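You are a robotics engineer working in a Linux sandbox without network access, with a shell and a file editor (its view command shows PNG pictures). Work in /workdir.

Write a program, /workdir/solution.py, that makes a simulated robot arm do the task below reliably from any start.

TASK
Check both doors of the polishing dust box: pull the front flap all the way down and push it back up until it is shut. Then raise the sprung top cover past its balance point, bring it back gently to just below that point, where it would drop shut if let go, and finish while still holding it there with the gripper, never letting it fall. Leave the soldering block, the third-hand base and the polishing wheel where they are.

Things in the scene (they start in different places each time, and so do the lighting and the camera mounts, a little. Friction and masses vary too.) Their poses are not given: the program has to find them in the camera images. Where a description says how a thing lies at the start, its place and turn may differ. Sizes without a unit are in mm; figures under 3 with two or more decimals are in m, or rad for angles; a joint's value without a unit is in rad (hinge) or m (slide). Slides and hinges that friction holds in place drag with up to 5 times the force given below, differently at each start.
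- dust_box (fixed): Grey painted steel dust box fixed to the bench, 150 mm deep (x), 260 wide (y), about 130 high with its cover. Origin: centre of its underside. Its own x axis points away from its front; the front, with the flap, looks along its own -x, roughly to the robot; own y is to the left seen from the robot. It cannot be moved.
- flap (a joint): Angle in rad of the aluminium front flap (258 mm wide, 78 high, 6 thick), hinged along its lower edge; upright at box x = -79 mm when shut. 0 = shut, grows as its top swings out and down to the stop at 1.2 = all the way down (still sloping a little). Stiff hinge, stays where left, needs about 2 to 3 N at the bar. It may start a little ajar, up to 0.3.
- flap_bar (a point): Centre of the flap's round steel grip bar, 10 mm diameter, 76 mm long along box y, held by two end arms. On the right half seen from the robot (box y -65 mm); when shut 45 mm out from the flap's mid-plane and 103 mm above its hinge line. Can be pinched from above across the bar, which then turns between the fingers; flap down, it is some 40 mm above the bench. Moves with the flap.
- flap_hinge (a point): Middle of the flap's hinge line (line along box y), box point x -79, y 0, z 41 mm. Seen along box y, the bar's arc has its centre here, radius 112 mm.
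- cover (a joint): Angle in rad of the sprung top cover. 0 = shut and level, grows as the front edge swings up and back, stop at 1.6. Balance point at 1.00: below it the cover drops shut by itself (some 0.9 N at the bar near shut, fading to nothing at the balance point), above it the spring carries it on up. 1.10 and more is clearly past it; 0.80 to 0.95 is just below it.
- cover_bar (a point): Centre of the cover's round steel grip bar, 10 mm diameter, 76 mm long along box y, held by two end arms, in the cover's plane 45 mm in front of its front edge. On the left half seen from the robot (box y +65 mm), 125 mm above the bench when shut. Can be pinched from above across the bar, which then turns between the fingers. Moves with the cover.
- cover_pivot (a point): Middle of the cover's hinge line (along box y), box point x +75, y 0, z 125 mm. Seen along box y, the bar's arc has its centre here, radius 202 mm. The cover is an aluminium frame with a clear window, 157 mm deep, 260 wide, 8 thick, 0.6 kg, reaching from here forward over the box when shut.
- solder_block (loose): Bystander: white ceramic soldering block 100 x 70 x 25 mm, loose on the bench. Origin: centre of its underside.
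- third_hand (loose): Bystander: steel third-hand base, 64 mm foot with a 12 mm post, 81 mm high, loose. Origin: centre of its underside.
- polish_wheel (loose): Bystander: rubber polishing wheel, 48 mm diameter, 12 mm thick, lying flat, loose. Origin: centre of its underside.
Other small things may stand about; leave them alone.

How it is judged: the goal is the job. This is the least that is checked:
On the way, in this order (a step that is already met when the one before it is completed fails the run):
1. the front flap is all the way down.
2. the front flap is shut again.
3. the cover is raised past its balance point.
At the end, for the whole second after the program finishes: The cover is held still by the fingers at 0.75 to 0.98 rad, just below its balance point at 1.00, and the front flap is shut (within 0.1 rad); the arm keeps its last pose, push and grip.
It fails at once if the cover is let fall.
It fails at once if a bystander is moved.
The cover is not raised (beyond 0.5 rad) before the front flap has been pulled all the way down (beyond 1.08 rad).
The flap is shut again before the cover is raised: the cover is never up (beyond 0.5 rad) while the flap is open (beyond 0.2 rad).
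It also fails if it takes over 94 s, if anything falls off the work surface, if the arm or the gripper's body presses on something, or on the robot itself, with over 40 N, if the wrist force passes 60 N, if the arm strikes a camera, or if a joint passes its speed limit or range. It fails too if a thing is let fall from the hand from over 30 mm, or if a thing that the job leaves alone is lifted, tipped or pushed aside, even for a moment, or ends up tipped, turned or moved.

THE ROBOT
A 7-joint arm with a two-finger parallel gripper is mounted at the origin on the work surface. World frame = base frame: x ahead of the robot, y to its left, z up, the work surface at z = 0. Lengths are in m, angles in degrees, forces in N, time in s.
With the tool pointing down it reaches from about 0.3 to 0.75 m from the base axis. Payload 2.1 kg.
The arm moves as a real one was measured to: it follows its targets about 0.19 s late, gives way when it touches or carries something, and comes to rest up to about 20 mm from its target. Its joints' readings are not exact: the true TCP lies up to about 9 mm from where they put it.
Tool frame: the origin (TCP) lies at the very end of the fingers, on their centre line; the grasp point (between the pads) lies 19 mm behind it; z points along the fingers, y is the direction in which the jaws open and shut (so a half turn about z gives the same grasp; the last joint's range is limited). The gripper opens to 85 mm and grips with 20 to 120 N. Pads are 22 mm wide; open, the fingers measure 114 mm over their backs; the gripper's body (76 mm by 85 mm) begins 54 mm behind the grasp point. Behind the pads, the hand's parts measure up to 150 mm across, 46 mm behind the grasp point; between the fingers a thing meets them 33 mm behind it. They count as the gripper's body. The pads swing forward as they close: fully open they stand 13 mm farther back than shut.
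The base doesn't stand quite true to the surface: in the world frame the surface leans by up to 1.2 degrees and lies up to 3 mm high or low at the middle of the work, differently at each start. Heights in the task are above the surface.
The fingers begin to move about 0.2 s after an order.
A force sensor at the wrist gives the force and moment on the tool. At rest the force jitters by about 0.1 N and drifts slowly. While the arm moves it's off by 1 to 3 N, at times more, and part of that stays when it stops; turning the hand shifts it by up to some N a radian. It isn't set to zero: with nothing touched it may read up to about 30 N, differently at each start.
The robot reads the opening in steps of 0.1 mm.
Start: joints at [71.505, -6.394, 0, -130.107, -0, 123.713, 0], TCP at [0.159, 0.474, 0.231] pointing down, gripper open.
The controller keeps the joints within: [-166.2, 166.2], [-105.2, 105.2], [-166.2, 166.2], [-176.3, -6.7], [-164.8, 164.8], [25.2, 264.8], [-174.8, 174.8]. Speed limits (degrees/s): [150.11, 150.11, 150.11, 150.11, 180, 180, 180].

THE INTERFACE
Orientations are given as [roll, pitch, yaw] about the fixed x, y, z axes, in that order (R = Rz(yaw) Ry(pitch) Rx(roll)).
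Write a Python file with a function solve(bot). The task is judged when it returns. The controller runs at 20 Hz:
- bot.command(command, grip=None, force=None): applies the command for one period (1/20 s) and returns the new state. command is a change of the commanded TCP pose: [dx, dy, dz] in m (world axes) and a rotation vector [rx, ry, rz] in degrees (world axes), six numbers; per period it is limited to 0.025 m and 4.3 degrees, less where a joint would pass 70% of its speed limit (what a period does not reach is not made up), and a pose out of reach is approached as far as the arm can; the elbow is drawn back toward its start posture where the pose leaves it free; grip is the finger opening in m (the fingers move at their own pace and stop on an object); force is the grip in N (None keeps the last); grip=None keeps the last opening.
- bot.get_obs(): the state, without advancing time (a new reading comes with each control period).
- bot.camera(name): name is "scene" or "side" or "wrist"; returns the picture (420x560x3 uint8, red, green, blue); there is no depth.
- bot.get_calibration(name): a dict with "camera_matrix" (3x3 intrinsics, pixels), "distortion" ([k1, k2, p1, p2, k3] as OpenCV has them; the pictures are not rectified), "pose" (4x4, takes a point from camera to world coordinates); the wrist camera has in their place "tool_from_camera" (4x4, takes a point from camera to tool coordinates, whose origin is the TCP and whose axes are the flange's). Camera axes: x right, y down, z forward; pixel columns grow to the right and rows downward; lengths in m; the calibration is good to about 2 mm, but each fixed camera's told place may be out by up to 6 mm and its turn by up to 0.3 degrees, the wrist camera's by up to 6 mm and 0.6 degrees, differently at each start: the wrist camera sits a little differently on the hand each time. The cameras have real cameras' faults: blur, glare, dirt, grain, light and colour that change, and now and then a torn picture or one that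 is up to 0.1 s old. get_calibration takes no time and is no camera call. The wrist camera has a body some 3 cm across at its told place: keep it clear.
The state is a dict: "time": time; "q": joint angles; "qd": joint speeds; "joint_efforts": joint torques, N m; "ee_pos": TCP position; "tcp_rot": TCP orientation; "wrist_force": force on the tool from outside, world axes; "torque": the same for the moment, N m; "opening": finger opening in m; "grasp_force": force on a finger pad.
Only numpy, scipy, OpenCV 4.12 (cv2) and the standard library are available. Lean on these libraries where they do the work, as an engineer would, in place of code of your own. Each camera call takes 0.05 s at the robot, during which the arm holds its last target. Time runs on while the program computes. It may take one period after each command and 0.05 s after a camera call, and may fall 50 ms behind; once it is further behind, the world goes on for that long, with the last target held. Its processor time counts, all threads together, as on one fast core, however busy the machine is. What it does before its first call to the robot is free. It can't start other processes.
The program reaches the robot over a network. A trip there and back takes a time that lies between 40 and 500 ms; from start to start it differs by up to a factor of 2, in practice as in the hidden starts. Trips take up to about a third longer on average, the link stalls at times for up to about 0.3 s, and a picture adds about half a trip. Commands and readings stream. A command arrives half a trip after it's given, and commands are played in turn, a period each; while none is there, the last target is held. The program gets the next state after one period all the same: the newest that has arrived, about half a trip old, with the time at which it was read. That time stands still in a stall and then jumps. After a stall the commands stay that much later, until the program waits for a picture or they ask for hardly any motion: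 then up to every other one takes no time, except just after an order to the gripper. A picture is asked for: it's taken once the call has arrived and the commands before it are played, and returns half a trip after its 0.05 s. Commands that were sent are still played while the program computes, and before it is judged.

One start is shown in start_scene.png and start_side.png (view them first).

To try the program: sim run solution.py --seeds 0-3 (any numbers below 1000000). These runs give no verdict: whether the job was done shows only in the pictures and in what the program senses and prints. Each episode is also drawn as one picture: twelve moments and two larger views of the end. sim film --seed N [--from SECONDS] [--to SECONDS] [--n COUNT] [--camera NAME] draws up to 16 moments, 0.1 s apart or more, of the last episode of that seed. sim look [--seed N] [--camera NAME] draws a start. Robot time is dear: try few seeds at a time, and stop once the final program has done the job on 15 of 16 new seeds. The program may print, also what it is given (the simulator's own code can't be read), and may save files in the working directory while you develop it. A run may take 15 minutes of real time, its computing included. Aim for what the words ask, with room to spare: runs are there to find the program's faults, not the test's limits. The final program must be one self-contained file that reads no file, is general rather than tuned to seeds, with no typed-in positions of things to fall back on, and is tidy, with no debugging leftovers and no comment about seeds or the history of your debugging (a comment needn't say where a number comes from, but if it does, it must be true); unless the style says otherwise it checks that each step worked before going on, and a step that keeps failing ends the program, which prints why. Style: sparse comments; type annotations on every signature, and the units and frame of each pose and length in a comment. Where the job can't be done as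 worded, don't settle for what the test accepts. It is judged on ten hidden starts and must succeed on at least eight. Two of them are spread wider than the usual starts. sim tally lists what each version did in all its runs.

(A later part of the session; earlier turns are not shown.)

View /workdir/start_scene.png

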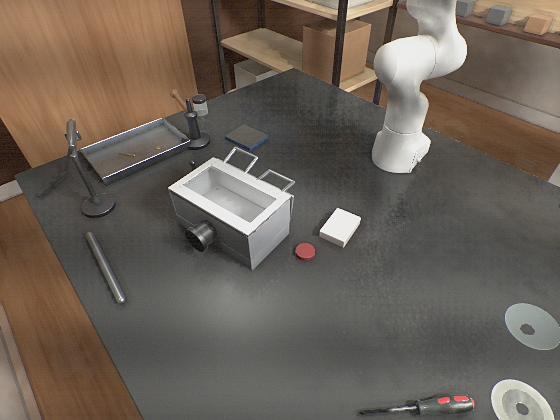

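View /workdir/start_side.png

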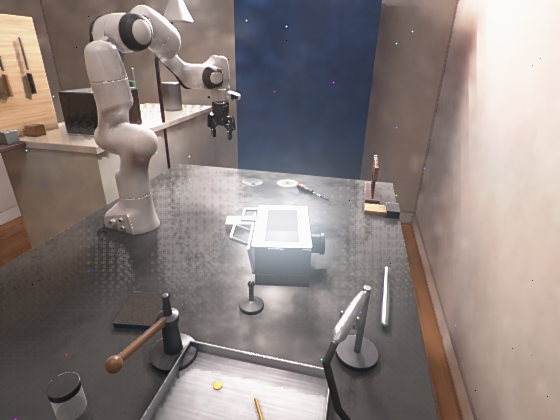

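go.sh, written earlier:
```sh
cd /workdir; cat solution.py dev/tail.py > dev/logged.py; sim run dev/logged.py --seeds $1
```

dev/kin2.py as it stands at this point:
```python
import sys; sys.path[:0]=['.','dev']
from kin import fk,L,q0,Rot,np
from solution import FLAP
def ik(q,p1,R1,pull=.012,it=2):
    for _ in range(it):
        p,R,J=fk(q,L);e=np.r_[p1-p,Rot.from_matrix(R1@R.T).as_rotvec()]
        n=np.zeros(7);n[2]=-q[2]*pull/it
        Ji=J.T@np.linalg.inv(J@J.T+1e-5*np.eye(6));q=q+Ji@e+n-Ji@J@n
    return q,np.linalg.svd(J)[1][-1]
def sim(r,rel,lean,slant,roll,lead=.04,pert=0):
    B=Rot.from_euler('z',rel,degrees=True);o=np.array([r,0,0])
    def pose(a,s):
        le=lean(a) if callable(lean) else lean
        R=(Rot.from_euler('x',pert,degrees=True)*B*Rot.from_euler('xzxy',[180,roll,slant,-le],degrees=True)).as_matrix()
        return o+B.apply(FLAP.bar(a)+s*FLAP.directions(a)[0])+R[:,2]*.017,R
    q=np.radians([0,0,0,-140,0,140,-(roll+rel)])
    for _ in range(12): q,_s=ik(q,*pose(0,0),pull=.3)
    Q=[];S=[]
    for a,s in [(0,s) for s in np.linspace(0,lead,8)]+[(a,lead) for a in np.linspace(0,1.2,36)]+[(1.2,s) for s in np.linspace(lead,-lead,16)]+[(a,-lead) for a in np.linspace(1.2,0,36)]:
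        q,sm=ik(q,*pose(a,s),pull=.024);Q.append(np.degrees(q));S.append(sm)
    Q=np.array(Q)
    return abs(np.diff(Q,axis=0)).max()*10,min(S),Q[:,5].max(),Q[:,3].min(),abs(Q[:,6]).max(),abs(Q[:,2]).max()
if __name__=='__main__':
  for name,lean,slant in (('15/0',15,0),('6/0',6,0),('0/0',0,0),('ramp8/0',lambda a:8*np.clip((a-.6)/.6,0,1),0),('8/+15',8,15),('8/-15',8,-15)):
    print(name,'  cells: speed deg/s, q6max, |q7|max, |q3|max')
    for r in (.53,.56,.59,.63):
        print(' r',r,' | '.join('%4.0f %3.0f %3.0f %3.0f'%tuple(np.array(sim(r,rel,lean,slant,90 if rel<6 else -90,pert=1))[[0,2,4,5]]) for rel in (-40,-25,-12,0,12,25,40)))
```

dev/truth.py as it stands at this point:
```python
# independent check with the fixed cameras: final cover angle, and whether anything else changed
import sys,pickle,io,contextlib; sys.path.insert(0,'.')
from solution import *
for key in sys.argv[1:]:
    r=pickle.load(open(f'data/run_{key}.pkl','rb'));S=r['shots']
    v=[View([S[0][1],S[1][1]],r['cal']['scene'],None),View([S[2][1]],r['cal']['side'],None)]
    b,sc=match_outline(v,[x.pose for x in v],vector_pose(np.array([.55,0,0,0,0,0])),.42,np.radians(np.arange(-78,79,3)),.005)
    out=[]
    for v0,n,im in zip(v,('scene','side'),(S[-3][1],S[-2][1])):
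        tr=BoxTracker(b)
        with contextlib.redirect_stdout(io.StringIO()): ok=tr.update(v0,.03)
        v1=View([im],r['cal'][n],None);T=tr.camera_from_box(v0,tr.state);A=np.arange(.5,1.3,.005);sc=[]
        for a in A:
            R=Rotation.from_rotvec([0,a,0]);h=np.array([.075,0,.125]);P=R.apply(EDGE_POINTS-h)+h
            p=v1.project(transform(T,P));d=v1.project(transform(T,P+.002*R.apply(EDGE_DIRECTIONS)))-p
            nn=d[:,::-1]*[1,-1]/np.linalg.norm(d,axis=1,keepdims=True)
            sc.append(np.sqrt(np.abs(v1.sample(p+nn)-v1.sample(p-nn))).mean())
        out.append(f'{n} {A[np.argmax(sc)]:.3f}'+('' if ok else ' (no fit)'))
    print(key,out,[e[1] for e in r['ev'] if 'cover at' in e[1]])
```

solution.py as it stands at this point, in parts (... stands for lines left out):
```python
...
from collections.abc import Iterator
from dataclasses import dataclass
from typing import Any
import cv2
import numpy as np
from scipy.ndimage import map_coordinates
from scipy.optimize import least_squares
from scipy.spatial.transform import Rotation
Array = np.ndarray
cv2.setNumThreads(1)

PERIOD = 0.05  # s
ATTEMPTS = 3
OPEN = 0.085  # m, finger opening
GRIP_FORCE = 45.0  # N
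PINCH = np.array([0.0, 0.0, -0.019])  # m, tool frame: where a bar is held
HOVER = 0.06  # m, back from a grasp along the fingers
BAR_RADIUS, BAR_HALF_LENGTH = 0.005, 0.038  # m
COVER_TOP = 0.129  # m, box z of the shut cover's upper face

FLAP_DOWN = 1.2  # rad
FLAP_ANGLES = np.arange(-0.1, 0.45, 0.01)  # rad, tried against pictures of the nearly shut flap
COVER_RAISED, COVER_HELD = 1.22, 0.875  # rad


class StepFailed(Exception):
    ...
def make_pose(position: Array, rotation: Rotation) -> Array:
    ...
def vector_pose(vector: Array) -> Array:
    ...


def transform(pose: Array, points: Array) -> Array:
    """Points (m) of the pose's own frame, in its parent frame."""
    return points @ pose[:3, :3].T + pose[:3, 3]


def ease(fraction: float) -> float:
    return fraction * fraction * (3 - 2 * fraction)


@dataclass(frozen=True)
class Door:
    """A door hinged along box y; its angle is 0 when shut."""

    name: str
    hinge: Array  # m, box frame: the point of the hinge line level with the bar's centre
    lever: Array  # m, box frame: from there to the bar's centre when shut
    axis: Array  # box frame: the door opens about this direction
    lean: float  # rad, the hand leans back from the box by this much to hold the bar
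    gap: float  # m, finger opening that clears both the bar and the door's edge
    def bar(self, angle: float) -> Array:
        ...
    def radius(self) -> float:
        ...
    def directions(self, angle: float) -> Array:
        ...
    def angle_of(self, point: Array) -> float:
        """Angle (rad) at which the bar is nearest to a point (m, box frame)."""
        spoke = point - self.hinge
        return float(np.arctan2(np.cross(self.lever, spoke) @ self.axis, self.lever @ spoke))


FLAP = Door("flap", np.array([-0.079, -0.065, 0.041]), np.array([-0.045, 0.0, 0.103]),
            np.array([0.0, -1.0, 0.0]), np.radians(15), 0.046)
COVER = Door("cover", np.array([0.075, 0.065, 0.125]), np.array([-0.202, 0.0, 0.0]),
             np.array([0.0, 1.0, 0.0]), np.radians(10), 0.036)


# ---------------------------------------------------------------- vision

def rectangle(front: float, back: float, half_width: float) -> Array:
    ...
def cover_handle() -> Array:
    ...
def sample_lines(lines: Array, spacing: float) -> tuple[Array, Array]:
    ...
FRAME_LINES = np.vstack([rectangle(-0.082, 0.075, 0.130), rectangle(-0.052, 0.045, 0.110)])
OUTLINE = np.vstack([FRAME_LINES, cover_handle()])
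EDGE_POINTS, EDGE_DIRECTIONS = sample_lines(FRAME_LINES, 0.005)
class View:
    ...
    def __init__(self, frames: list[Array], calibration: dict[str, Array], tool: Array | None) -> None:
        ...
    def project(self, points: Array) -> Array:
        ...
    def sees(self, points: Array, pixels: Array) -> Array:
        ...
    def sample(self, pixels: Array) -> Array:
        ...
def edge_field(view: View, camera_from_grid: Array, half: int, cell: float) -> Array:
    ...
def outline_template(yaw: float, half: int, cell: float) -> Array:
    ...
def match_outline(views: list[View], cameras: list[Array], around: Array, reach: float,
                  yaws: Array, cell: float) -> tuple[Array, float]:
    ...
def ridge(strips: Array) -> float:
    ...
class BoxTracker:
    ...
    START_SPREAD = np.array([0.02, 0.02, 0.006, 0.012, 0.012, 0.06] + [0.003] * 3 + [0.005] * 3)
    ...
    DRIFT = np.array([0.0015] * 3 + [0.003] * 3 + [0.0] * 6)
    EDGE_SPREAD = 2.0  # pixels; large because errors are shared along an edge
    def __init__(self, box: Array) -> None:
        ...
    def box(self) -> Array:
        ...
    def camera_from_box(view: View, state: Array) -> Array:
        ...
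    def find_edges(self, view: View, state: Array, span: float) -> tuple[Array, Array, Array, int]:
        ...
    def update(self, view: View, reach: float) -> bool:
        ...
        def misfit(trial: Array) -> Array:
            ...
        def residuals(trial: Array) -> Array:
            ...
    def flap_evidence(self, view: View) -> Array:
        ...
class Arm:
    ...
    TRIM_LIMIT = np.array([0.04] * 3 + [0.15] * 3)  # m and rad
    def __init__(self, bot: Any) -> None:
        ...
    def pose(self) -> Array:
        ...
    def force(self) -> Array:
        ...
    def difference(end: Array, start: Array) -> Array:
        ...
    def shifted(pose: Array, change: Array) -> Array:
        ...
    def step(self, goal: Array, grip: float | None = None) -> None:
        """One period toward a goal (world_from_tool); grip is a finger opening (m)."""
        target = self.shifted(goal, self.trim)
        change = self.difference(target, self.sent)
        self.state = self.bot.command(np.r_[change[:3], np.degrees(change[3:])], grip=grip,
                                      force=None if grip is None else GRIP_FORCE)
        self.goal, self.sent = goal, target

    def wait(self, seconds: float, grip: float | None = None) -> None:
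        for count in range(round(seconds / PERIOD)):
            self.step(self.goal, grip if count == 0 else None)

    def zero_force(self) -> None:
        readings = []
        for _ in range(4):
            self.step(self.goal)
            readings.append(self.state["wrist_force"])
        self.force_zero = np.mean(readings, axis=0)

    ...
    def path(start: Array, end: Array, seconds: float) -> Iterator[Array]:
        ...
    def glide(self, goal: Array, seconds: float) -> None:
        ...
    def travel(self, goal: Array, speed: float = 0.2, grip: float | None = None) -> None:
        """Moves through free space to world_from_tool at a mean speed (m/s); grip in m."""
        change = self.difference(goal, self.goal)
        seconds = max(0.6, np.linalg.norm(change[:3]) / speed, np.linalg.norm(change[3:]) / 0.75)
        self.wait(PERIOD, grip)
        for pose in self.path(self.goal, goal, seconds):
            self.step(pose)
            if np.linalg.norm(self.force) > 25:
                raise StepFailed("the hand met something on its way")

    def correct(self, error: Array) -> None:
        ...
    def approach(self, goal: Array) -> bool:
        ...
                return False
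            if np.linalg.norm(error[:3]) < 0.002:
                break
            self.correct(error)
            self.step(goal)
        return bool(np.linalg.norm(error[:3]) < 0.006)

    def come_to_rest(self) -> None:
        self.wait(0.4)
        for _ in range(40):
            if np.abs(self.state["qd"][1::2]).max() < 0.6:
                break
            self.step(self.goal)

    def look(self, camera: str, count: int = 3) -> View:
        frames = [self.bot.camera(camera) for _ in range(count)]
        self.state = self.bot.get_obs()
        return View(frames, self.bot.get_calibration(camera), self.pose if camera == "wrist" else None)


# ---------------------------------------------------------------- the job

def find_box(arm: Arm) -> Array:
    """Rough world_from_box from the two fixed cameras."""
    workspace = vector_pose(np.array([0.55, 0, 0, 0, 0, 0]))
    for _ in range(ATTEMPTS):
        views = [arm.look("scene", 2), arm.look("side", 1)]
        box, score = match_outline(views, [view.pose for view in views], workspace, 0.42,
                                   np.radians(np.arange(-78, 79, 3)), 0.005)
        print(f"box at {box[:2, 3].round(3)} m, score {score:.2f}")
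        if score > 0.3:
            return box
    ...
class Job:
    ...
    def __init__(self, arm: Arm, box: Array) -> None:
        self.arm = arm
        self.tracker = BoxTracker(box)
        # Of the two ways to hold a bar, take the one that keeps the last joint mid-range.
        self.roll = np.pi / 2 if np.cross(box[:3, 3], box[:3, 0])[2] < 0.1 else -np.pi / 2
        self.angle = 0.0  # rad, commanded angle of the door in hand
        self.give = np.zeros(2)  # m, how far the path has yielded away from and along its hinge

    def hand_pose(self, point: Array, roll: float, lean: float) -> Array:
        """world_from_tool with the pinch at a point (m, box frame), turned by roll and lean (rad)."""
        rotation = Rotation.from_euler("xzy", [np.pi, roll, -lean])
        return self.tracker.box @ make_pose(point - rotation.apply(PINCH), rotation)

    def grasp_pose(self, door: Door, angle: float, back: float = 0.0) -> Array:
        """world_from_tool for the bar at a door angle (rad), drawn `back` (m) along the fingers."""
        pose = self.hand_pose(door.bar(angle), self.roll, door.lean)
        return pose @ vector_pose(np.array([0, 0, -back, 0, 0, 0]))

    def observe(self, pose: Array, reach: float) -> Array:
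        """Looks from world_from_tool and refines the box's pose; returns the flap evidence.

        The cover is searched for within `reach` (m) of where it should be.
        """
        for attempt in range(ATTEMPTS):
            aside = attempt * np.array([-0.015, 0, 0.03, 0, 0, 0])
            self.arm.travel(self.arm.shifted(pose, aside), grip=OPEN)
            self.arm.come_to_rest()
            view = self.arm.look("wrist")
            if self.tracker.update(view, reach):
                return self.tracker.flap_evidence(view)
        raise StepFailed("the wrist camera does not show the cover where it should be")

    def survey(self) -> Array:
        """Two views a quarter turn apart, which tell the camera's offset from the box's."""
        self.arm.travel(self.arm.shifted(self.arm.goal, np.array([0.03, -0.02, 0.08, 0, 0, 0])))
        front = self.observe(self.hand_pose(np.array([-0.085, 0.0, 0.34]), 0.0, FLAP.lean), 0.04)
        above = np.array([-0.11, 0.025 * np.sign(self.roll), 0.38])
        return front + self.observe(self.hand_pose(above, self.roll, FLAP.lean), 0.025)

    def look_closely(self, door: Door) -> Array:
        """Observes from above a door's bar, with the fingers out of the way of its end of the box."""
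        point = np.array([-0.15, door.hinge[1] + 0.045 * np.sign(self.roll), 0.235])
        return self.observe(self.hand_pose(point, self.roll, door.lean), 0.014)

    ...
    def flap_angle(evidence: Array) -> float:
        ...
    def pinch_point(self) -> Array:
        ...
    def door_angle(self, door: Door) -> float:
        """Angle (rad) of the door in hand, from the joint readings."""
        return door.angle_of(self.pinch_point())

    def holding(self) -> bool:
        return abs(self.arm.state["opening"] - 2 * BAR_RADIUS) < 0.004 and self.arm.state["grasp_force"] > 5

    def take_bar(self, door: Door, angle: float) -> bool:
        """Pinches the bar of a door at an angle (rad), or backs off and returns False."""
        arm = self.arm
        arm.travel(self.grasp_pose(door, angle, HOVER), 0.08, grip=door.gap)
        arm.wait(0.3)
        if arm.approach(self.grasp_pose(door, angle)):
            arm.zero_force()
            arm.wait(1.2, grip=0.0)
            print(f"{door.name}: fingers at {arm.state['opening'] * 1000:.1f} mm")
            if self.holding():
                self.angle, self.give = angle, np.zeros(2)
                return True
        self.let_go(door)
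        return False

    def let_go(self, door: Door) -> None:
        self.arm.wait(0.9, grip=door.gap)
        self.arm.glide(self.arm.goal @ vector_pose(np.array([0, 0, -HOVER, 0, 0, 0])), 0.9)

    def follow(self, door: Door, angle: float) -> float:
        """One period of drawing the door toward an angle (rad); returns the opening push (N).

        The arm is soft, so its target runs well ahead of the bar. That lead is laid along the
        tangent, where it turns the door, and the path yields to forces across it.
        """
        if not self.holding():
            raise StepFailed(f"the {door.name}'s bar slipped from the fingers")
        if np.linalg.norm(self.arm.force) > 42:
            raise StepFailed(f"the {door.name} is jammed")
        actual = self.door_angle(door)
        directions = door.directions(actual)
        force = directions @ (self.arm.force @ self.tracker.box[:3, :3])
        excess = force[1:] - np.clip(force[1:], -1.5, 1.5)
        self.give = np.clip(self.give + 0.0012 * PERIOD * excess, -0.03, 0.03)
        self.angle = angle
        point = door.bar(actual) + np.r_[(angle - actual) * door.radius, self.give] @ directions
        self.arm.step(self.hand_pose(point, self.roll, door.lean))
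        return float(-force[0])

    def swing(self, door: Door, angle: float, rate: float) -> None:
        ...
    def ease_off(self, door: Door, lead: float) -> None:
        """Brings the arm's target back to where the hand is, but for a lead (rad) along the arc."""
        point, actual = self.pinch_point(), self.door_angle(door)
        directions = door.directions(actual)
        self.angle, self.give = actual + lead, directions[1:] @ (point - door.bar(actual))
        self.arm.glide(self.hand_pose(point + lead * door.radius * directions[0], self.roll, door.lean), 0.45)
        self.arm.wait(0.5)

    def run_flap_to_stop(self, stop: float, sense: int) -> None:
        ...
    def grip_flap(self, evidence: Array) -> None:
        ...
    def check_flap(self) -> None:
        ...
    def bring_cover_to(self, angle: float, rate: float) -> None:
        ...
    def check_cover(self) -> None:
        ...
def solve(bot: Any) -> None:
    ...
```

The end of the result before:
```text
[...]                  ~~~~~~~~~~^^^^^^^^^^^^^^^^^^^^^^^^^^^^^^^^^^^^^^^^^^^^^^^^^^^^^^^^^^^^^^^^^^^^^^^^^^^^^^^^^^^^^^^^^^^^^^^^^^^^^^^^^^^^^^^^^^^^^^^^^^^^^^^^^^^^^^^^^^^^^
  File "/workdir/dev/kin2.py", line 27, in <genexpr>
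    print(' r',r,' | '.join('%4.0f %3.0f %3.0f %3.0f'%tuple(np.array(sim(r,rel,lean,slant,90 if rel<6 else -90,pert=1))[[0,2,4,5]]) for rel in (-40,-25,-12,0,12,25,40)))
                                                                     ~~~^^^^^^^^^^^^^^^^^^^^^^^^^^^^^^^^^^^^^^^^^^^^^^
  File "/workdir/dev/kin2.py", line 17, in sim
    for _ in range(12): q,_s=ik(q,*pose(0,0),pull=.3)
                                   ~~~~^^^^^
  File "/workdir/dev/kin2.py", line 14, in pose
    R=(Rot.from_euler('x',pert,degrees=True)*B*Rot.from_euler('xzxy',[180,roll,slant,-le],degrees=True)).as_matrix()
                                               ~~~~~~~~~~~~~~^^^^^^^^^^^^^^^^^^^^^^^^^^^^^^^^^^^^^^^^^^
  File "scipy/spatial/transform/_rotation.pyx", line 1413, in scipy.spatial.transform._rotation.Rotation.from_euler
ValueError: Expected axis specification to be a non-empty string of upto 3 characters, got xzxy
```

```bash
cd /workdir; sed -i "s/Rot.from_euler('xzxy',\[180,roll,slant,-le\],degrees=True)/Rot.from_euler('xy',[slant,-le],degrees=True)*Rot.from_euler('xz',[180,roll],degrees=True)/" dev/kin2.py; python3 dev/kin2.py
```

```text
15/0   cells: speed deg/s, q6max, |q7|max, |q3|max
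 r 0.53   42 169  43  17 |  133 201  53 123 |   34 204  94  22 |  179 202 139 131 |   53 174  51  18 |   24 169  33   7 |   11 163  23   4
 r 0.56   32 170  36  10 |   88 178  55  31 |  191 202 111  49 |  151 181 193  43 |   40 174  53   9 |   20 170  34   5 |    9 163  17   3
 r 0.59   25 171  30   6 |   53 176  55  12 |  198 182  82  23 |   71 180 194  10 |   31 176  55   6 |   15 171  36   6 |    9 162  19   4
 r 0.63   17 171  32   6 |   33 179  56  10 |   43 192  81  22 |   36 189 153  27 |   20 179  56  14 |   10 170  38   7 |    8 160  21   3
6/0   cells: speed deg/s, q6max, |q7|max, |q3|max
 r 0.53   37 176  43  10 |   89 180  66  16 |   30 185  89   5 |   59 181 142  12 |   28 177  62   7 |   13 172  46   5 |   10 165  30   4
 r 0.56   20 175  44   6 |   32 180  66   8 |   14 182  84   1 |   23 180 123   7 |   15 175  63   5 |   10 170  47   4 |    9 163  31   3
 r 0.59   11 173  44   4 |   13 178  65   4 |   12 179  84   1 |   12 177 114   4 |   11 173  64   3 |   10 168  48   3 |    8 161  32   2
 r 0.63   10 170  45   3 |   11 175  65   2 |   11 176  83   1 |   11 174 108   2 |   10 170  65   2 |    9 165  49   2 |    8 158  33   2
0/0   cells: speed deg/s, q6max, |q7|max, |q3|max
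 r 0.53   13 173  50   4 |   14 175  69   3 |   14 174  89   1 |   13 173 107   2 |   12 170  66   3 |   11 167  52   4 |    9 163  37   4
 r 0.56   12 171  50   4 |   13 172  69   2 |   13 172  87   1 |   12 170 105   1 |   11 168  67   3 |   10 165  53   3 |    9 160  38   3
 r 0.59   11 168  51   3 |   11 169  69   2 |   11 169  86   1 |   11 168 103   1 |   10 165  68   2 |    9 162  54   3 |    8 157  38   3
 r 0.63   10 165  51   3 |   10 166  69   2 |   11 166  84   1 |   11 164 102   1 |   11 162  69   2 |   10 159  55   2 |    8 154  39   2
ramp8/0   cells: speed deg/s, q6max, |q7|max, |q3|max
 r 0.53   54 177  48  13 |  101 183  68  22 |  170 189  89  18 |   64 185 149  27 |   40 180  66  17 |   23 174  52  11 |   15 166  37   7
 r 0.56   32 177  49  13 |   42 184  68  21 |   17 186  85   6 |   26 184 123  16 |   23 179  67  14 |   17 172  53  10 |   13 165  38   7
 r 0.59   21 175  50  11 |   20 181  69  13 |   16 183  85   4 |   15 181 114   9 |   16 177  68  10 |   14 170  54   8 |   12 162  39   6
 r 0.63   15 172  51   9 |   13 178  69   8 |   15 179  84   2 |   15 177 109   5 |   13 173  69   7 |   12 167  55   7 |   10 159  40   6
8/+15   cells: speed deg/s, q6max, |q7|max, |q3|max
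 r 0.53  172 208  84 127 |   58 175 166  20 |   33 166 170   9 |   21 161 171   5 |   12 157  41   4 |   10 151  31   4 |    8 143  20   4
 r 0.56   91 180 148  21 |   42 172 161   9 |   27 165 164   4 |   17 161 165   3 |   10 156  43   3 |    9 149  32   3 |    8 141  21   3
 r 0.59   59 179 146   5 |   33 171 155   3 |   22 166 158   2 |   14 161 160   2 |   10 155  44   2 |    8 148  34   3 |    7 139  22   3
 r 0.63   55 184 139  19 |   25 173 145   6 |   17 166 149   5 |   10 160 153   4 |   10 153  46   2 |    9 145  35   2 |    7 136  24   3
8/-15   cells: speed deg/s, q6max, |q7|max, |q3|max
 r 0.53   11 155  27   4 |   19 160  43   5 |   27 164  57   6 |   35 168  72   7 |   44 174 159   6 |   57 180 148   5 |   24 192  45  12
 r 0.56   10 153  28   4 |   15 160  43   3 |   21 164  58   3 |   28 169  72   3 |   34 174 152   2 |   57 184 142  19 |   11 189  46   4
 r 0.59   10 152  29   3 |   11 158  44   2 |   17 164  58   3 |   22 169  73   4 |   26 175 143   8 |   24 188 104  27 |   10 186  47   3
 r 0.63    9 149  30   3 |   10 157  45   2 |   12 163  59   4 |   15 169  73   7 |   17 176 128  13 |   11 184  86  17 |    9 182  47   1
```

```bash
cd /workdir; cat > dev/kin3.py <<'EOF'
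import sys; sys.path[:0]=['.','dev']
from kin2 import *
for lean,sl in ((12,15),(10,16),(10,12)):
    print(lean,sl,' speed, q6max, q4min, |q7|max')
    for r in (.50,.53,.56,.60,.66,.72):
        row=[]
        for rel in (-50,-30,-12,-8,0,20,50):
            B=Rot.from_euler('z',rel,degrees=True);p=np.array([r,0,0])+B.apply(FLAP.bar(1.2))
            s=1 if np.cross(p,B.apply([1,0,0]))[2]<0 else -1
            row.append('%4.0f %3.0f %4.0f %3.0f'%tuple(np.array(sim(r,rel,lean,-s*sl,90*s,lead=.05,pert=s))[[0,2,3,4]]))
        print(' r %.2f'%r,' | '.join(row))
EOF
python3 dev/kin3.py
python3 - <<'EOF'
s=open('dev/truth.py').read()
a=s.index("            R=Rotation");b=s.index("        out.append")
s=s[:a]+'''            R=Rotation.from_rotvec([0,a,0]);h=np.array([.075,0,.125]);P=R.apply(HP-h)+h
            p=v1.project(transform(T,P));d=v1.project(transform(T,P+.002*R.apply(HD)))-p
            nn=3*d[:,::-1]*[1,-1]/np.linalg.norm(d,axis=1,keepdims=True)
            sc.append((v1.sample(p)-(v1.sample(p+nn)+v1.sample(p-nn))/2).mean())
'''+s[b:]
s=s.replace("for key in","HP,HD=sample_lines(cover_handle()[1:],.003)\nfor key in")
s=s.replace("'' if ok","f' [{max(sc):.2f}]' if ok")
open('dev/truth.py','w').write(s)
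EOF
python3 dev/truth.py 87877 88258 86421 89325 89466 88522 91534 87475
```

```text
12 15  speed, q6max, q4min, |q7|max
 r 0.50   14 153 -157  16 |   28 160 -171  32 |   51 167 -178  53 |   59 169 -179  58 |   42 164 -175  50 |   17 158 -160  31 |   10 142 -133  10
 r 0.53   13 151 -152  14 |   22 159 -166  33 |   39 165 -172  53 |   44 167 -173  58 |   34 163 -169  51 |   14 157 -155  32 |    9 140 -128  11
 r 0.56   12 150 -147  15 |   18 159 -160  34 |   31 164 -167  54 |   35 166 -167  59 |   28 164 -164  53 |   12 156 -150  34 |    9 138 -122  12
 r 0.60   11 147 -140  16 |   13 158 -154  35 |   24 165 -160  55 |   26 167 -160  59 |   22 165 -158  54 |   11 155 -144  36 |    8 135 -114  14
 r 0.66   10 143 -129  19 |   11 155 -143  37 |   15 165 -150  56 |   17 167 -150  61 |   14 165 -148  57 |   11 152 -134  39 |    8 129 -101  17
 r 0.72    9 138 -117  21 |   12 151 -132  39 |   13 163 -139  58 |   14 165 -140  63 |   14 163 -138  60 |   13 148 -122  42 |   11 122  -85  20
10 16  speed, q6max, q4min, |q7|max
 r 0.50   14 152 -156  15 |   25 159 -169  34 |   44 164 -177  54 |   49 166 -177  59 |   37 162 -173  51 |   15 157 -158  33 |   10 141 -132  12
 r 0.53   12 150 -151  16 |   20 158 -164  35 |   34 163 -171  54 |   38 165 -172  59 |   30 163 -168  52 |   13 156 -154  34 |    9 139 -126  13
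 r 0.56   12 148 -146  17 |   15 158 -159  36 |   28 164 -166  55 |   30 165 -166  59 |   25 163 -163  54 |   12 155 -149  36 |    9 137 -121  14
 r 0.60   11 146 -139  19 |   13 156 -152  37 |   21 164 -159  56 |   23 165 -159  60 |   19 163 -156  55 |   11 153 -142  38 |    8 133 -113  16
 r 0.66    9 141 -128  21 |   11 153 -142  39 |   13 163 -149  57 |   14 165 -149  62 |   13 163 -147  58 |   12 149 -132  41 |    8 127  -99  19
 r 0.72    9 136 -116  23 |   12 149 -131  41 |   14 160 -138  59 |   14 162 -139  63 |   14 160 -136  61 |   14 145 -121  44 |   12 120  -83  22
10 12  speed, q6max, q4min, |q7|max
 r 0.50   14 158 -159  16 |   35 164 -172  38 |   67 170 -179  60 |   79 173 -179  66 |   53 168 -175  57 |   19 162 -161  36 |   10 147 -136  13
 r 0.53   13 156 -154  17 |   27 163 -167  38 |   47 168 -173  60 |   53 170 -173  66 |   40 167 -170  58 |   15 161 -156  38 |   10 145 -130  14
 r 0.56   12 154 -150  19 |   20 163 -162  39 |   36 168 -168  61 |   40 169 -168  66 |   32 168 -165  59 |   13 160 -152  39 |    9 143 -125  15
 r 0.60   11 152 -143  20 |   14 161 -155  40 |   26 169 -161  61 |   28 170 -161  66 |   23 169 -158  61 |   12 158 -145  41 |    9 139 -117  17
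 r 0.66   10 147 -132  22 |   12 158 -145  42 |   14 168 -150  62 |   16 170 -151  67 |   13 168 -148  63 |   12 155 -135  43 |    8 134 -104  19
 r 0.72    9 142 -120  24 |   12 154 -134  44 |   14 165 -140  64 |   14 167 -140  69 |   14 165 -138  66 |   13 151 -123  46 |   11 127  -89  22
87877 ['scene 1.055 [0.16]', 'side 0.750 [0.20]'] ['cover at 1.21 rad', 'cover at 0.88 rad']
88258 ['scene 0.870 [0.48]', 'side 0.790 [0.15]'] ['cover at 1.21 rad', 'cover at 0.89 rad']
86421 ['scene 1.150 [0.14]', 'side 0.855 [0.30]'] ['cover at 1.22 rad', 'cover at 0.88 rad']
89325 ['scene 0.910 [0.46]', 'side 0.910 [0.22]'] ['cover at 1.21 rad', 'cover at 0.89 rad']
89466 ['scene 0.825 [0.09]', 'side 0.890 [0.54]'] ['cover at 1.21 rad', 'cover at 0.88 rad']
88522 ['scene 0.870 [0.65]', 'side 0.885 [0.30]'] ['cover at 1.21 rad', 'cover at 0.89 rad']
91534 ['scene 0.875 [0.09]', 'side 0.875 [0.49]'] ['cover at 1.22 rad', 'cover at 0.89 rad']
87475 ['scene 0.850 [0.59]', 'side 0.890 [0.42]'] ['cover at 1.20 rad', 'cover at 0.88 rad']
```

```bash
cd /workdir; python3 - <<'EOF'
s=open('solution.py').read()
def rep(a,b,n=1):
    global s
    assert s.count(a)==n,(a,s.count(a))
    s=s.replace(a,b)
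def between(a,b,new):
    global s
    i=s.index(a);j=s.index(b,i);s=s[:i]+new+s[j:]
rep("    gap: float  #","    slant: float  # rad, and sideways by this much, so that the wrist never straightens\n    gap: float  #")
rep("np.radians(15), 0.046)","np.radians(11), np.radians(15), 0.046)")
rep("np.radians(10), 0.036)","np.radians(10), 0.0, 0.036)")
between("        # Of the two ways","        self.angle = 0.0",'''        # Of the two ways round to hold a bar, take the one that keeps the wrist joints mid-range.
        self.side = 1 if np.cross(transform(box, FLAP.bar(FLAP_DOWN)), box[:3, 0])[2] < 0 else -1
''')
between("    def hand_pose(","    def observe(",'''    def hand_pose(self, point: Array, lean: float, slant: float = 0.0, turn: float = np.pi / 2) -> Array:
        """world_from_tool with the pinch at a point (m, box frame); angles in rad.

        At a quarter turn the jaws open along box x.
        """
        rotation = (Rotation.from_euler("zxy", [self.side * turn, -self.side * slant, -lean])
                    * Rotation.from_euler("x", np.pi))
        return self.tracker.box @ make_pose(point - rotation.apply(PINCH), rotation)

    def grasp_pose(self, door: Door, point: Array) -> Array:
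        """world_from_tool for holding a door's bar at a point (m, box frame)."""
        return self.hand_pose(point, door.lean, door.slant)

''')
rep("self.hand_pose(np.array([-0.085, 0.0, 0.34]), 0.0, FLAP.lean)","self.hand_pose(np.array([-0.085, 0.0, 0.34]), SURVEY_LEAN, turn=0.0)")
rep("0.025 * np.sign(self.roll)","0.025 * self.side")
rep("self.hand_pose(above, self.roll, FLAP.lean)","self.hand_pose(above, SURVEY_LEAN)")
rep("0.045 * np.sign(self.roll)","0.045 * self.side")
rep("self.hand_pose(point, self.roll, door.lean), 0.014","self.hand_pose(point, door.lean), 0.014")
rep("self.arm.step(self.hand_pose(point, self.roll, door.lean))","self.arm.step(self.grasp_pose(door, point))")
rep("self.hand_pose(point + lead * door.radius * directions[0], self.roll, door.lean)","self.grasp_pose(door, point + lead * door.radius * directions[0])")
rep("HOVER = 0.06  # m, back from a grasp along the fingers\n","HOVER = 0.06  # m, back from a grasp along the fingers\nSURVEY_LEAN = np.radians(15)\n")
between("    def take_bar(","    def follow(",'''    def take_bar(self, door: Door, angle: float) -> bool:
        """Pinches the bar of a door at an angle (rad), or backs off and returns False."""
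        grasp = self.grasp_pose(door, door.bar(angle))
        self.arm.travel(drawn_back(grasp), 0.08, grip=door.gap)
        self.arm.wait(0.3)
        if self.arm.approach(grasp):
            self.arm.zero_force()
            self.arm.set_fingers(0.0)
            if self.holding():
                self.angle, self.give = angle, np.zeros(2)
                return True
        print(f"missed the {door.name}'s bar")
        self.let_go(door)
        return False

    def let_go(self, door: Door) -> None:
        self.arm.set_fingers(door.gap)
        if self.holding():
            raise StepFailed("the fingers do not open")
        self.arm.glide(drawn_back(self.arm.goal), 0.9)

''')
rep("def ease(fraction",'''def drawn_back(tool: Array) -> Array:
    """world_from_tool moved back along the fingers, clear of a bar."""
    return tool @ vector_pose(np.array([0, 0, -HOVER, 0, 0, 0]))


def ease(fraction''')
between("    def come_to_rest(","    def look(",'''    def come_to_rest(self) -> None:
        self.wait(0.3)
        for _ in range(10):
            pose, time = self.pose, self.state["time"]
            self.wait(0.15)
            change = self.difference(self.pose, pose)
            if self.state["time"] > time and np.abs(change[:3]).max() < 0.0006 and np.abs(change[3:]).max() < 0.003:
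                return

    def set_fingers(self, opening: float) -> None:
        """Orders an opening (m) and waits until the fingers reach it or close on something."""
        closing = opening < self.state["opening"]
        self.step(self.goal, opening)
        for _ in range(50):
            if abs(self.state["opening"] - opening) < 0.002 or (closing and self.state["grasp_force"] > 20):
                break
            self.step(self.goal)
        self.wait(0.25)

''')
between("    def wait(self","    def zero_force",'''    def wait(self, seconds: float) -> None:
        for _ in range(round(seconds / PERIOD)):
            self.step(self.goal)

''')
rep("self.wait(PERIOD, grip)","self.step(self.goal, grip)")
open('solution.py','w').write(s)
EOF
cat > dev/stress.py <<'EOF'
import sys,pickle,glob,io,contextlib,re; sys.path.insert(0,'.')
import solution; from solution import *
np.set_printoptions(precision=1,suppress=True,linewidth=190)
def tool(s): return make_pose(s['ee_pos'],Rotation.from_euler('xyz',s['tcp_rot'],degrees=True))
rng=np.random.default_rng(0);mo=solution.match_outline;last=[0]
def mo2(*a):
    o=mo(*a);last[0]=o[1];return o
solution.match_outline=mo2
def norm(im): return im/np.percentile(im,97)
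D={'plain':lambda im:im,'bright':lambda im:(norm(im)*255*1.6).clip(0,255),'dark':lambda im:(norm(im)*30+rng.normal(0,5,im.shape)).clip(0,255).round(),'blur':lambda im:cv2.GaussianBlur(im,(0,0),2.5),'wrong':lambda im:im}
for fn in sorted(glob.glob('data/run_*')):
    r=pickle.load(open(fn,'rb'));S=r['shots'];print(fn)
    v=[View([S[0][1],S[1][1]],r['cal']['scene'],None),View([S[2][1]],r['cal']['side'],None)]
    b,sc=mo(v,[x.pose for x in v],vector_pose(np.array([.55,0,0,0,0,0])),.42,np.radians(np.arange(-78,79,3)),.005)
    W=[s for s in S[:-3] if s[0]=='wrist'];ref=[]
    for name,f in D.items():
        tr=BoxTracker(b@vector_pose(np.array([-.07,.06,0,0,0,.15])) if name=='wrong' else b);o=[]
        for k in range(0,len(W),3):
            v=View([f(w[1]) for w in W[k:k+3]],r['cal']['wrist'],tool(W[k+2][2]));buf=io.StringIO()
            with contextlib.redirect_stdout(buf): ok=tr.update(v,[.04,.025,.014][min(k//3,2)])
            m=re.findall(r'[\d.]+',buf.getvalue());p=transform(tr.box,FLAP.bar(0))
            if name=='plain':ref.append(p)
            e=tr.flap_evidence(v)
            o.append(f"{'ok' if ok else 'NO'} {last[0]:.2f} {'/'.join(m[:2]):7s} d{np.linalg.norm(p-ref[k//3])*1e3:3.0f} f{FLAP_ANGLES[e.argmax()]:5.2f}")
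        print('  %-6s'%name,' | '.join(o))
EOF
python3 dev/stress.py; sh dev/go.sh 5,12
```

```text
data/run_86421.pkl
  plain  ok 0.57 92/2.3  d  0 f 0.08 | ok 0.85 100/0.7 d  0 f 0.08 | ok 0.24 89/4.1  d  0 f 0.10 | ok 0.41 83/1.5  d  0 f 0.01 | ok 0.26 76/2.5  d  0 f-0.10
  bright ok 0.37 46/2.6  d  0 f 0.08 | ok 0.48 48/1.2  d  1 f 0.07 | NO 0.12 42/5.5  d  6 f 0.10 | NO 0.21 41/5.6  d  6 f 0.03 | ok 0.17 57/2.0  d  5 f-0.10
  dark   ok 0.31 87/2.3  d  0 f 0.07 | ok 0.64 98/0.7  d  0 f 0.08 | ok 0.18 88/4.1  d  0 f 0.10 | ok 0.30 84/1.5  d  0 f 0.01 | ok 0.21 72/2.4  d  1 f-0.10
  blur   ok 0.60 74/2.2  d  1 f 0.08 | ok 0.79 82/0.9  d  1 f 0.09 | ok 0.22 68/4.6  d  1 f 0.08 | ok 0.37 73/1.9  d  1 f-0.00 | ok 0.24 62/2.9  d  1 f-0.10
  wrong  NO 0.17 29/3.4  d 80 f-0.10 | NO 0.07 11/1.5  d 81 f-0.03 | NO 0.04         d 76 f-0.10 | NO 0.04         d 78 f-0.10 | NO 0.11 16/1.8  d 78 f-0.09
data/run_87475.pkl
  plain  ok 0.58 71/1.9  d  0 f 0.11 | ok 0.83 84/2.0  d  0 f 0.10 | ok 0.45 94/3.1  d  0 f 0.10 | ok 0.54 85/2.1  d  0 f 0.01 | ok 0.50 93/1.2  d  0 f-0.10
  bright NO 0.39 31/1.3  d 16 f 0.04 | NO 0.49 35/1.7  d 16 f 0.02 | ok 0.33 74/1.9  d  9 f 0.09 | ok 0.46 79/2.3  d 11 f-0.00 | ok 0.39 70/2.0  d  8 f-0.10
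  dark   ok 0.45 70/1.9  d  0 f 0.10 | ok 0.72 88/1.8  d  0 f 0.10 | ok 0.39 93/3.0  d  0 f 0.10 | ok 0.49 91/2.2  d  0 f 0.01 | ok 0.43 94/1.2  d  1 f-0.10
  blur   NO 0.59 40/1.6  d 16 f 0.04 | NO 0.75 44/2.1  d 16 f 0.01 | ok 0.39 53/2.2  d 11 f 0.08 | ok 0.52 57/2.5  d 15 f-0.01 | ok 0.47 65/2.3  d 10 f-0.10
  wrong  NO 0.10 18/3.0  d 86 f-0.00 | NO 0.03 18/2.1  d 87 f 0.02 | NO 0.01 22/1.9  d 83 f-0.10 | NO 0.02 17/1.8  d 83 f-0.10 | NO 0.04 14/1.6  d 83 f-0.10
data/run_87877.pkl
  plain  ok 0.62 78/1.8  d  0 f 0.24 | ok 0.78 67/1.3  d  0 f 0.23 | ok 0.17 79/4.7  d  0 f 0.24 | ok 0.35 69/1.4  d  0 f-0.00 | ok 0.27 64/2.6  d  0 f-0.10
  bright ok 0.27 45/3.0  d  3 f 0.21 | ok 0.46 56/1.9  d  2 f 0.21 | NO 0.07         d  6 f 0.28 | ok 0.19 47/5.5  d  6 f-0.06 | NO 0.14 28/1.9  d  9 f-0.10
  dark   ok 0.37 74/1.8  d  0 f 0.24 | ok 0.55 73/1.2  d  0 f 0.23 | ok 0.10 84/4.7  d  0 f 0.24 | ok 0.24 71/1.3  d  0 f-0.00 | ok 0.18 64/2.5  d  0 f-0.10
  blur   ok 0.64 48/2.0  d  2 f 0.23 | ok 0.72 54/1.6  d  1 f 0.23 | ok 0.15 60/5.1  d  2 f 0.22 | ok 0.33 57/2.5  d  0 f-0.00 | ok 0.25 47/2.7  d  0 f-0.10
  wrong  NO 0.21 24/2.7  d 81 f-0.06 | NO 0.08 23/2.7  d 79 f 0.24 | NO 0.05         d 73 f-0.10 | NO 0.06 19/1.5  d 75 f-0.10 | NO 0.11 19/1.2  d 75 f-0.04
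data/run_88258.pkl
  plain  ok 0.73 86/1.9  d  0 f 0.02 | ok 0.82 96/1.2  d  0 f 0.02 | ok 0.34 99/1.0  d  0 f 0.01 | ok 0.42 99/1.7  d  0 f-0.01 | ok 0.37 99/2.3  d  0 f-0.10
  bright NO 0.45 41/2.3  d  9 f 0.08 | ok 0.52 55/1.3  d  4 f 0.01 | NO 0.21 39/1.3  d  5 f-0.01 | ok 0.24 51/1.3  d  6 f-0.02 | ok 0.27 61/3.1  d  3 f-0.10
  dark   ok 0.52 86/2.0  d  0 f 0.02 | ok 0.63 95/1.3  d  0 f 0.02 | ok 0.25 97/1.0  d  0 f 0.01 | ok 0.31 97/1.6  d  1 f-0.01 | ok 0.29 97/2.4  d  0 f-0.10
  blur   ok 0.69 57/1.7  d  2 f 0.02 | ok 0.79 67/0.8  d  3 f 0.02 | ok 0.31 87/1.6  d  2 f 0.01 | ok 0.39 79/2.4  d  2 f-0.02 | ok 0.37 85/2.2  d  2 f-0.10
  wrong  NO 0.18 26/2.8  d 70 f-0.00 | NO 0.11 23/2.7  d 69 f 0.14 | NO 0.08 18/1.2  d 69 f 0.25 | NO 0.07 19/1.0  d 67 f 0.34 | NO 0.07 16/1.8  d 68 f-0.10
data/run_88522.pkl
  plain  ok 0.67 88/1.1  d  0 f 0.01 | ok 0.85 95/1.7  d  0 f 0.01 | ok 0.47 90/3.2  d  0 f 0.01 | ok 0.52 86/0.9  d  0 f-0.01 | ok 0.41 98/1.2  d  0 f-0.10
  bright ok 0.57 73/0.9  d  1 f 0.01 | ok 0.71 63/1.8  d  1 f 0.01 | ok 0.43 69/3.4  d  1 f 0.01 | ok 0.49 75/0.8  d  1 f-0.02 | ok 0.35 79/1.3  d  1 f-0.10
  dark   ok 0.54 92/1.0  d  0 f 0.01 | ok 0.72 96/1.7  d  0 f 0.01 | ok 0.40 93/3.1  d  0 f 0.01 | ok 0.44 94/1.0  d  0 f-0.01 | ok 0.36 96/1.2  d  0 f-0.10
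  blur   ok 0.64 51/1.0  d  2 f-0.00 | ok 0.81 59/1.9  d  2 f-0.00 | ok 0.44 66/3.5  d  1 f-0.00 | ok 0.50 68/0.6  d  1 f-0.02 | ok 0.38 74/1.2  d  1 f-0.10
  wrong  NO 0.13 30/3.2  d 77 f-0.10 | NO 0.05 22/2.4  d 83 f 0.31 | NO 0.03 19/1.6  d 79 f-0.10 | NO 0.04 24/1.5  d 78 f-0.10 | NO 0.02 18/1.1  d 80 f-0.10
data/run_89325.pkl
  plain  ok 0.71 88/0.8  d  0 f 0.08 | ok 0.81 98/1.2  d  0 f 0.09 | ok 0.22 100/4.0 d  0 f 0.08 | ok 0.38 99/1.4  d  0 f-0.00 | ok 0.30 95/2.2  d  0 f-0.10
  bright ok 0.49 50/1.0  d  1 f 0.08 | ok 0.57 58/1.4  d  1 f 0.08 | NO 0.09 37/7.4  d  6 f 0.11 | ok 0.17 49/2.6  d  3 f-0.01 | ok 0.20 66/2.4  d  4 f-0.10
  dark   ok 0.59 94/0.8  d  0 f 0.08 | ok 0.67 98/1.2  d  0 f 0.08 | ok 0.20 100/4.0 d  0 f 0.08 | ok 0.33 99/1.5  d  1 f-0.00 | ok 0.25 95/2.3  d  0 f-0.10
  blur   ok 0.67 68/0.9  d  1 f 0.07 | ok 0.76 75/1.2  d  1 f 0.07 | ok 0.21 71/4.1  d  1 f 0.07 | ok 0.35 82/1.6  d  1 f-0.01 | ok 0.29 61/2.4  d  1 f-0.10
  wrong  NO 0.15 30/3.4  d 85 f 0.01 | NO 0.03 12/1.7  d 81 f 0.02 | NO 0.03 24/1.5  d 76 f-0.10 | NO 0.02 18/2.1  d 78 f-0.10 | NO 0.06 19/2.2  d 78 f 0.17
data/run_89466.pkl
  plain  ok 0.65 96/1.5  d  0 f 0.17 | ok 0.76 96/1.1  d  0 f 0.17 | ok 0.38 98/3.3  d  0 f 0.17 | ok 0.42 99/1.5  d  0 f-0.00 | ok 0.37 95/1.9  d  0 f-0.10
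  bright ok 0.36 53/2.1  d  1 f 0.17 | NO 0.37 44/1.5  d  3 f 0.21 | NO 0.18 36/1.8  d  4 f 0.23 | NO 0.19 41/1.9  d  4 f 0.04 | NO 0.20 43/1.6  d  2 f-0.10
  dark   ok 0.40 92/1.5  d  0 f 0.17 | ok 0.47 93/1.1  d  0 f 0.17 | ok 0.27 90/3.4  d  0 f 0.17 | ok 0.30 94/1.5  d  0 f-0.00 | ok 0.27 91/1.8  d  0 f-0.10
  blur   ok 0.60 82/1.4  d  1 f 0.17 | ok 0.70 80/1.1  d  1 f 0.16 | ok 0.35 87/3.4  d  1 f 0.17 | ok 0.39 89/1.6  d  2 f-0.01 | ok 0.36 85/1.6  d  1 f-0.10
  wrong  NO 0.15 24/3.2  d 81 f-0.10 | NO 0.04 9/1.9   d 81 f 0.28 | NO 0.04 15/1.3  d 77 f-0.10 | NO 0.03 16/1.7  d 79 f-0.10 | NO 0.04 14/0.5  d 78 f-0.10
data/run_91534.pkl
  plain  ok 0.72 95/1.4  d  0 f 0.25 | ok 0.86 95/0.7  d  0 f 0.25 | ok 0.41 98/3.1  d  0 f 0.26 | ok 0.46 93/1.5  d  0 f 0.01 | ok 0.40 97/1.9  d  0 f-0.10
  bright ok 0.36 48/2.4  d  2 f 0.24 | ok 0.48 57/0.9  d  2 f 0.24 | NO 0.21 43/3.8  d  4 f 0.26 | ok 0.24 49/4.6  d  7 f-0.06 | NO 0.21 31/2.4  d  8 f-0.10
  dark   ok 0.50 93/1.2  d  1 f 0.26 | ok 0.63 94/0.7  d  0 f 0.25 | ok 0.31 95/2.9  d  0 f 0.26 | ok 0.34 94/1.7  d  0 f 0.01 | ok 0.29 94/1.8  d  0 f-0.10
  blur   ok 0.73 66/1.5  d  1 f 0.25 | ok 0.84 75/0.6  d  1 f 0.25 | ok 0.39 86/3.2  d  1 f 0.25 | ok 0.44 89/1.9  d  1 f-0.00 | ok 0.39 87/1.8  d  1 f-0.10
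  wrong  NO 0.16 29/3.6  d 81 f 0.04 | NO 0.09 16/2.1  d 81 f-0.04 | NO 0.05 22/1.2  d 77 f-0.10 | NO 0.06 21/1.8  d 79 f-0.10 | NO 0.07 19/1.9  d 78 f-0.10
seed 5: ran (58.03 s, 0.92 s of it while the program computed)
  peaks (forces smoothed over 0.04 s; joint_speed as a share of its limit): {'wrist_N': 19.1, 'joint_speed': 0.32}
  printed:
      1.1 box at [0.59  0.045] m, score 0.45
      6.9 wrist view: 89% of the edges fit, 1.0 sigma from expected
     10.4 wrist view: 92% of the edges fit, 1.3 sigma from expected
     12.7 wrist view: 83% of the edges fit, 2.9 sigma from expected
     12.7 flap seen at 0.01 rad, evidence 2.81
     23.0 flap stopped at 1.20 rad under 17.2 N (drag 8.4 N)
     30.8 flap stopped at -0.01 rad under 14.4 N (drag 9.3 N)
     35.6 wrist view: 86% of the edges fit, 0.4 sigma from expected
     35.6 flap seen at -0.01 rad, evidence 1.06
     38.1 wrist view: 94% of the edges fit, 1.7 sigma from expected
     50.3 cover at 1.21 rad
     54.8 cover at 0.89 rad
     55.9 done: holding the cover just below its balance point
    key 88522
seed 12: ran (56.63 s, 0.96 s of it while the program computed)
  peaks (forces smoothed over 0.04 s; joint_speed as a share of its limit): {'wrist_N': 16.63, 'joint_speed': 0.31}
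  printed:
      1.1 box at [0.55 0.18] m, score 0.60
      5.7 wrist view: 76% of the edges fit, 2.0 sigma from expected
      9.5 wrist view: 89% of the edges fit, 1.4 sigma from expected
     11.9 wrist view: 66% of the edges fit, 2.8 sigma from expected
     11.9 flap seen at 0.10 rad, evidence 3.56
     21.8 flap stopped at 1.18 rad under 15.4 N (drag 5.3 N)
     29.7 flap stopped at -0.02 rad under 11.2 N (drag 6.1 N)
     34.9 wrist view: 79% of the edges fit, 0.8 sigma from expected
     34.9 flap seen at -0.00 rad, evidence 1.32
     37.6 wrist view: 85% of the edges fit, 1.6 sigma from expected
     48.9 cover at 1.22 rad
     53.5 cover at 0.89 rad
     54.5 done: holding the cover just below its balance point
    key 87475
seed 5 drawn, picture: /workdir/pics/film_25_5.png
seed 12 drawn, picture: /workdir/pics/film_25_12.png
2 run
```

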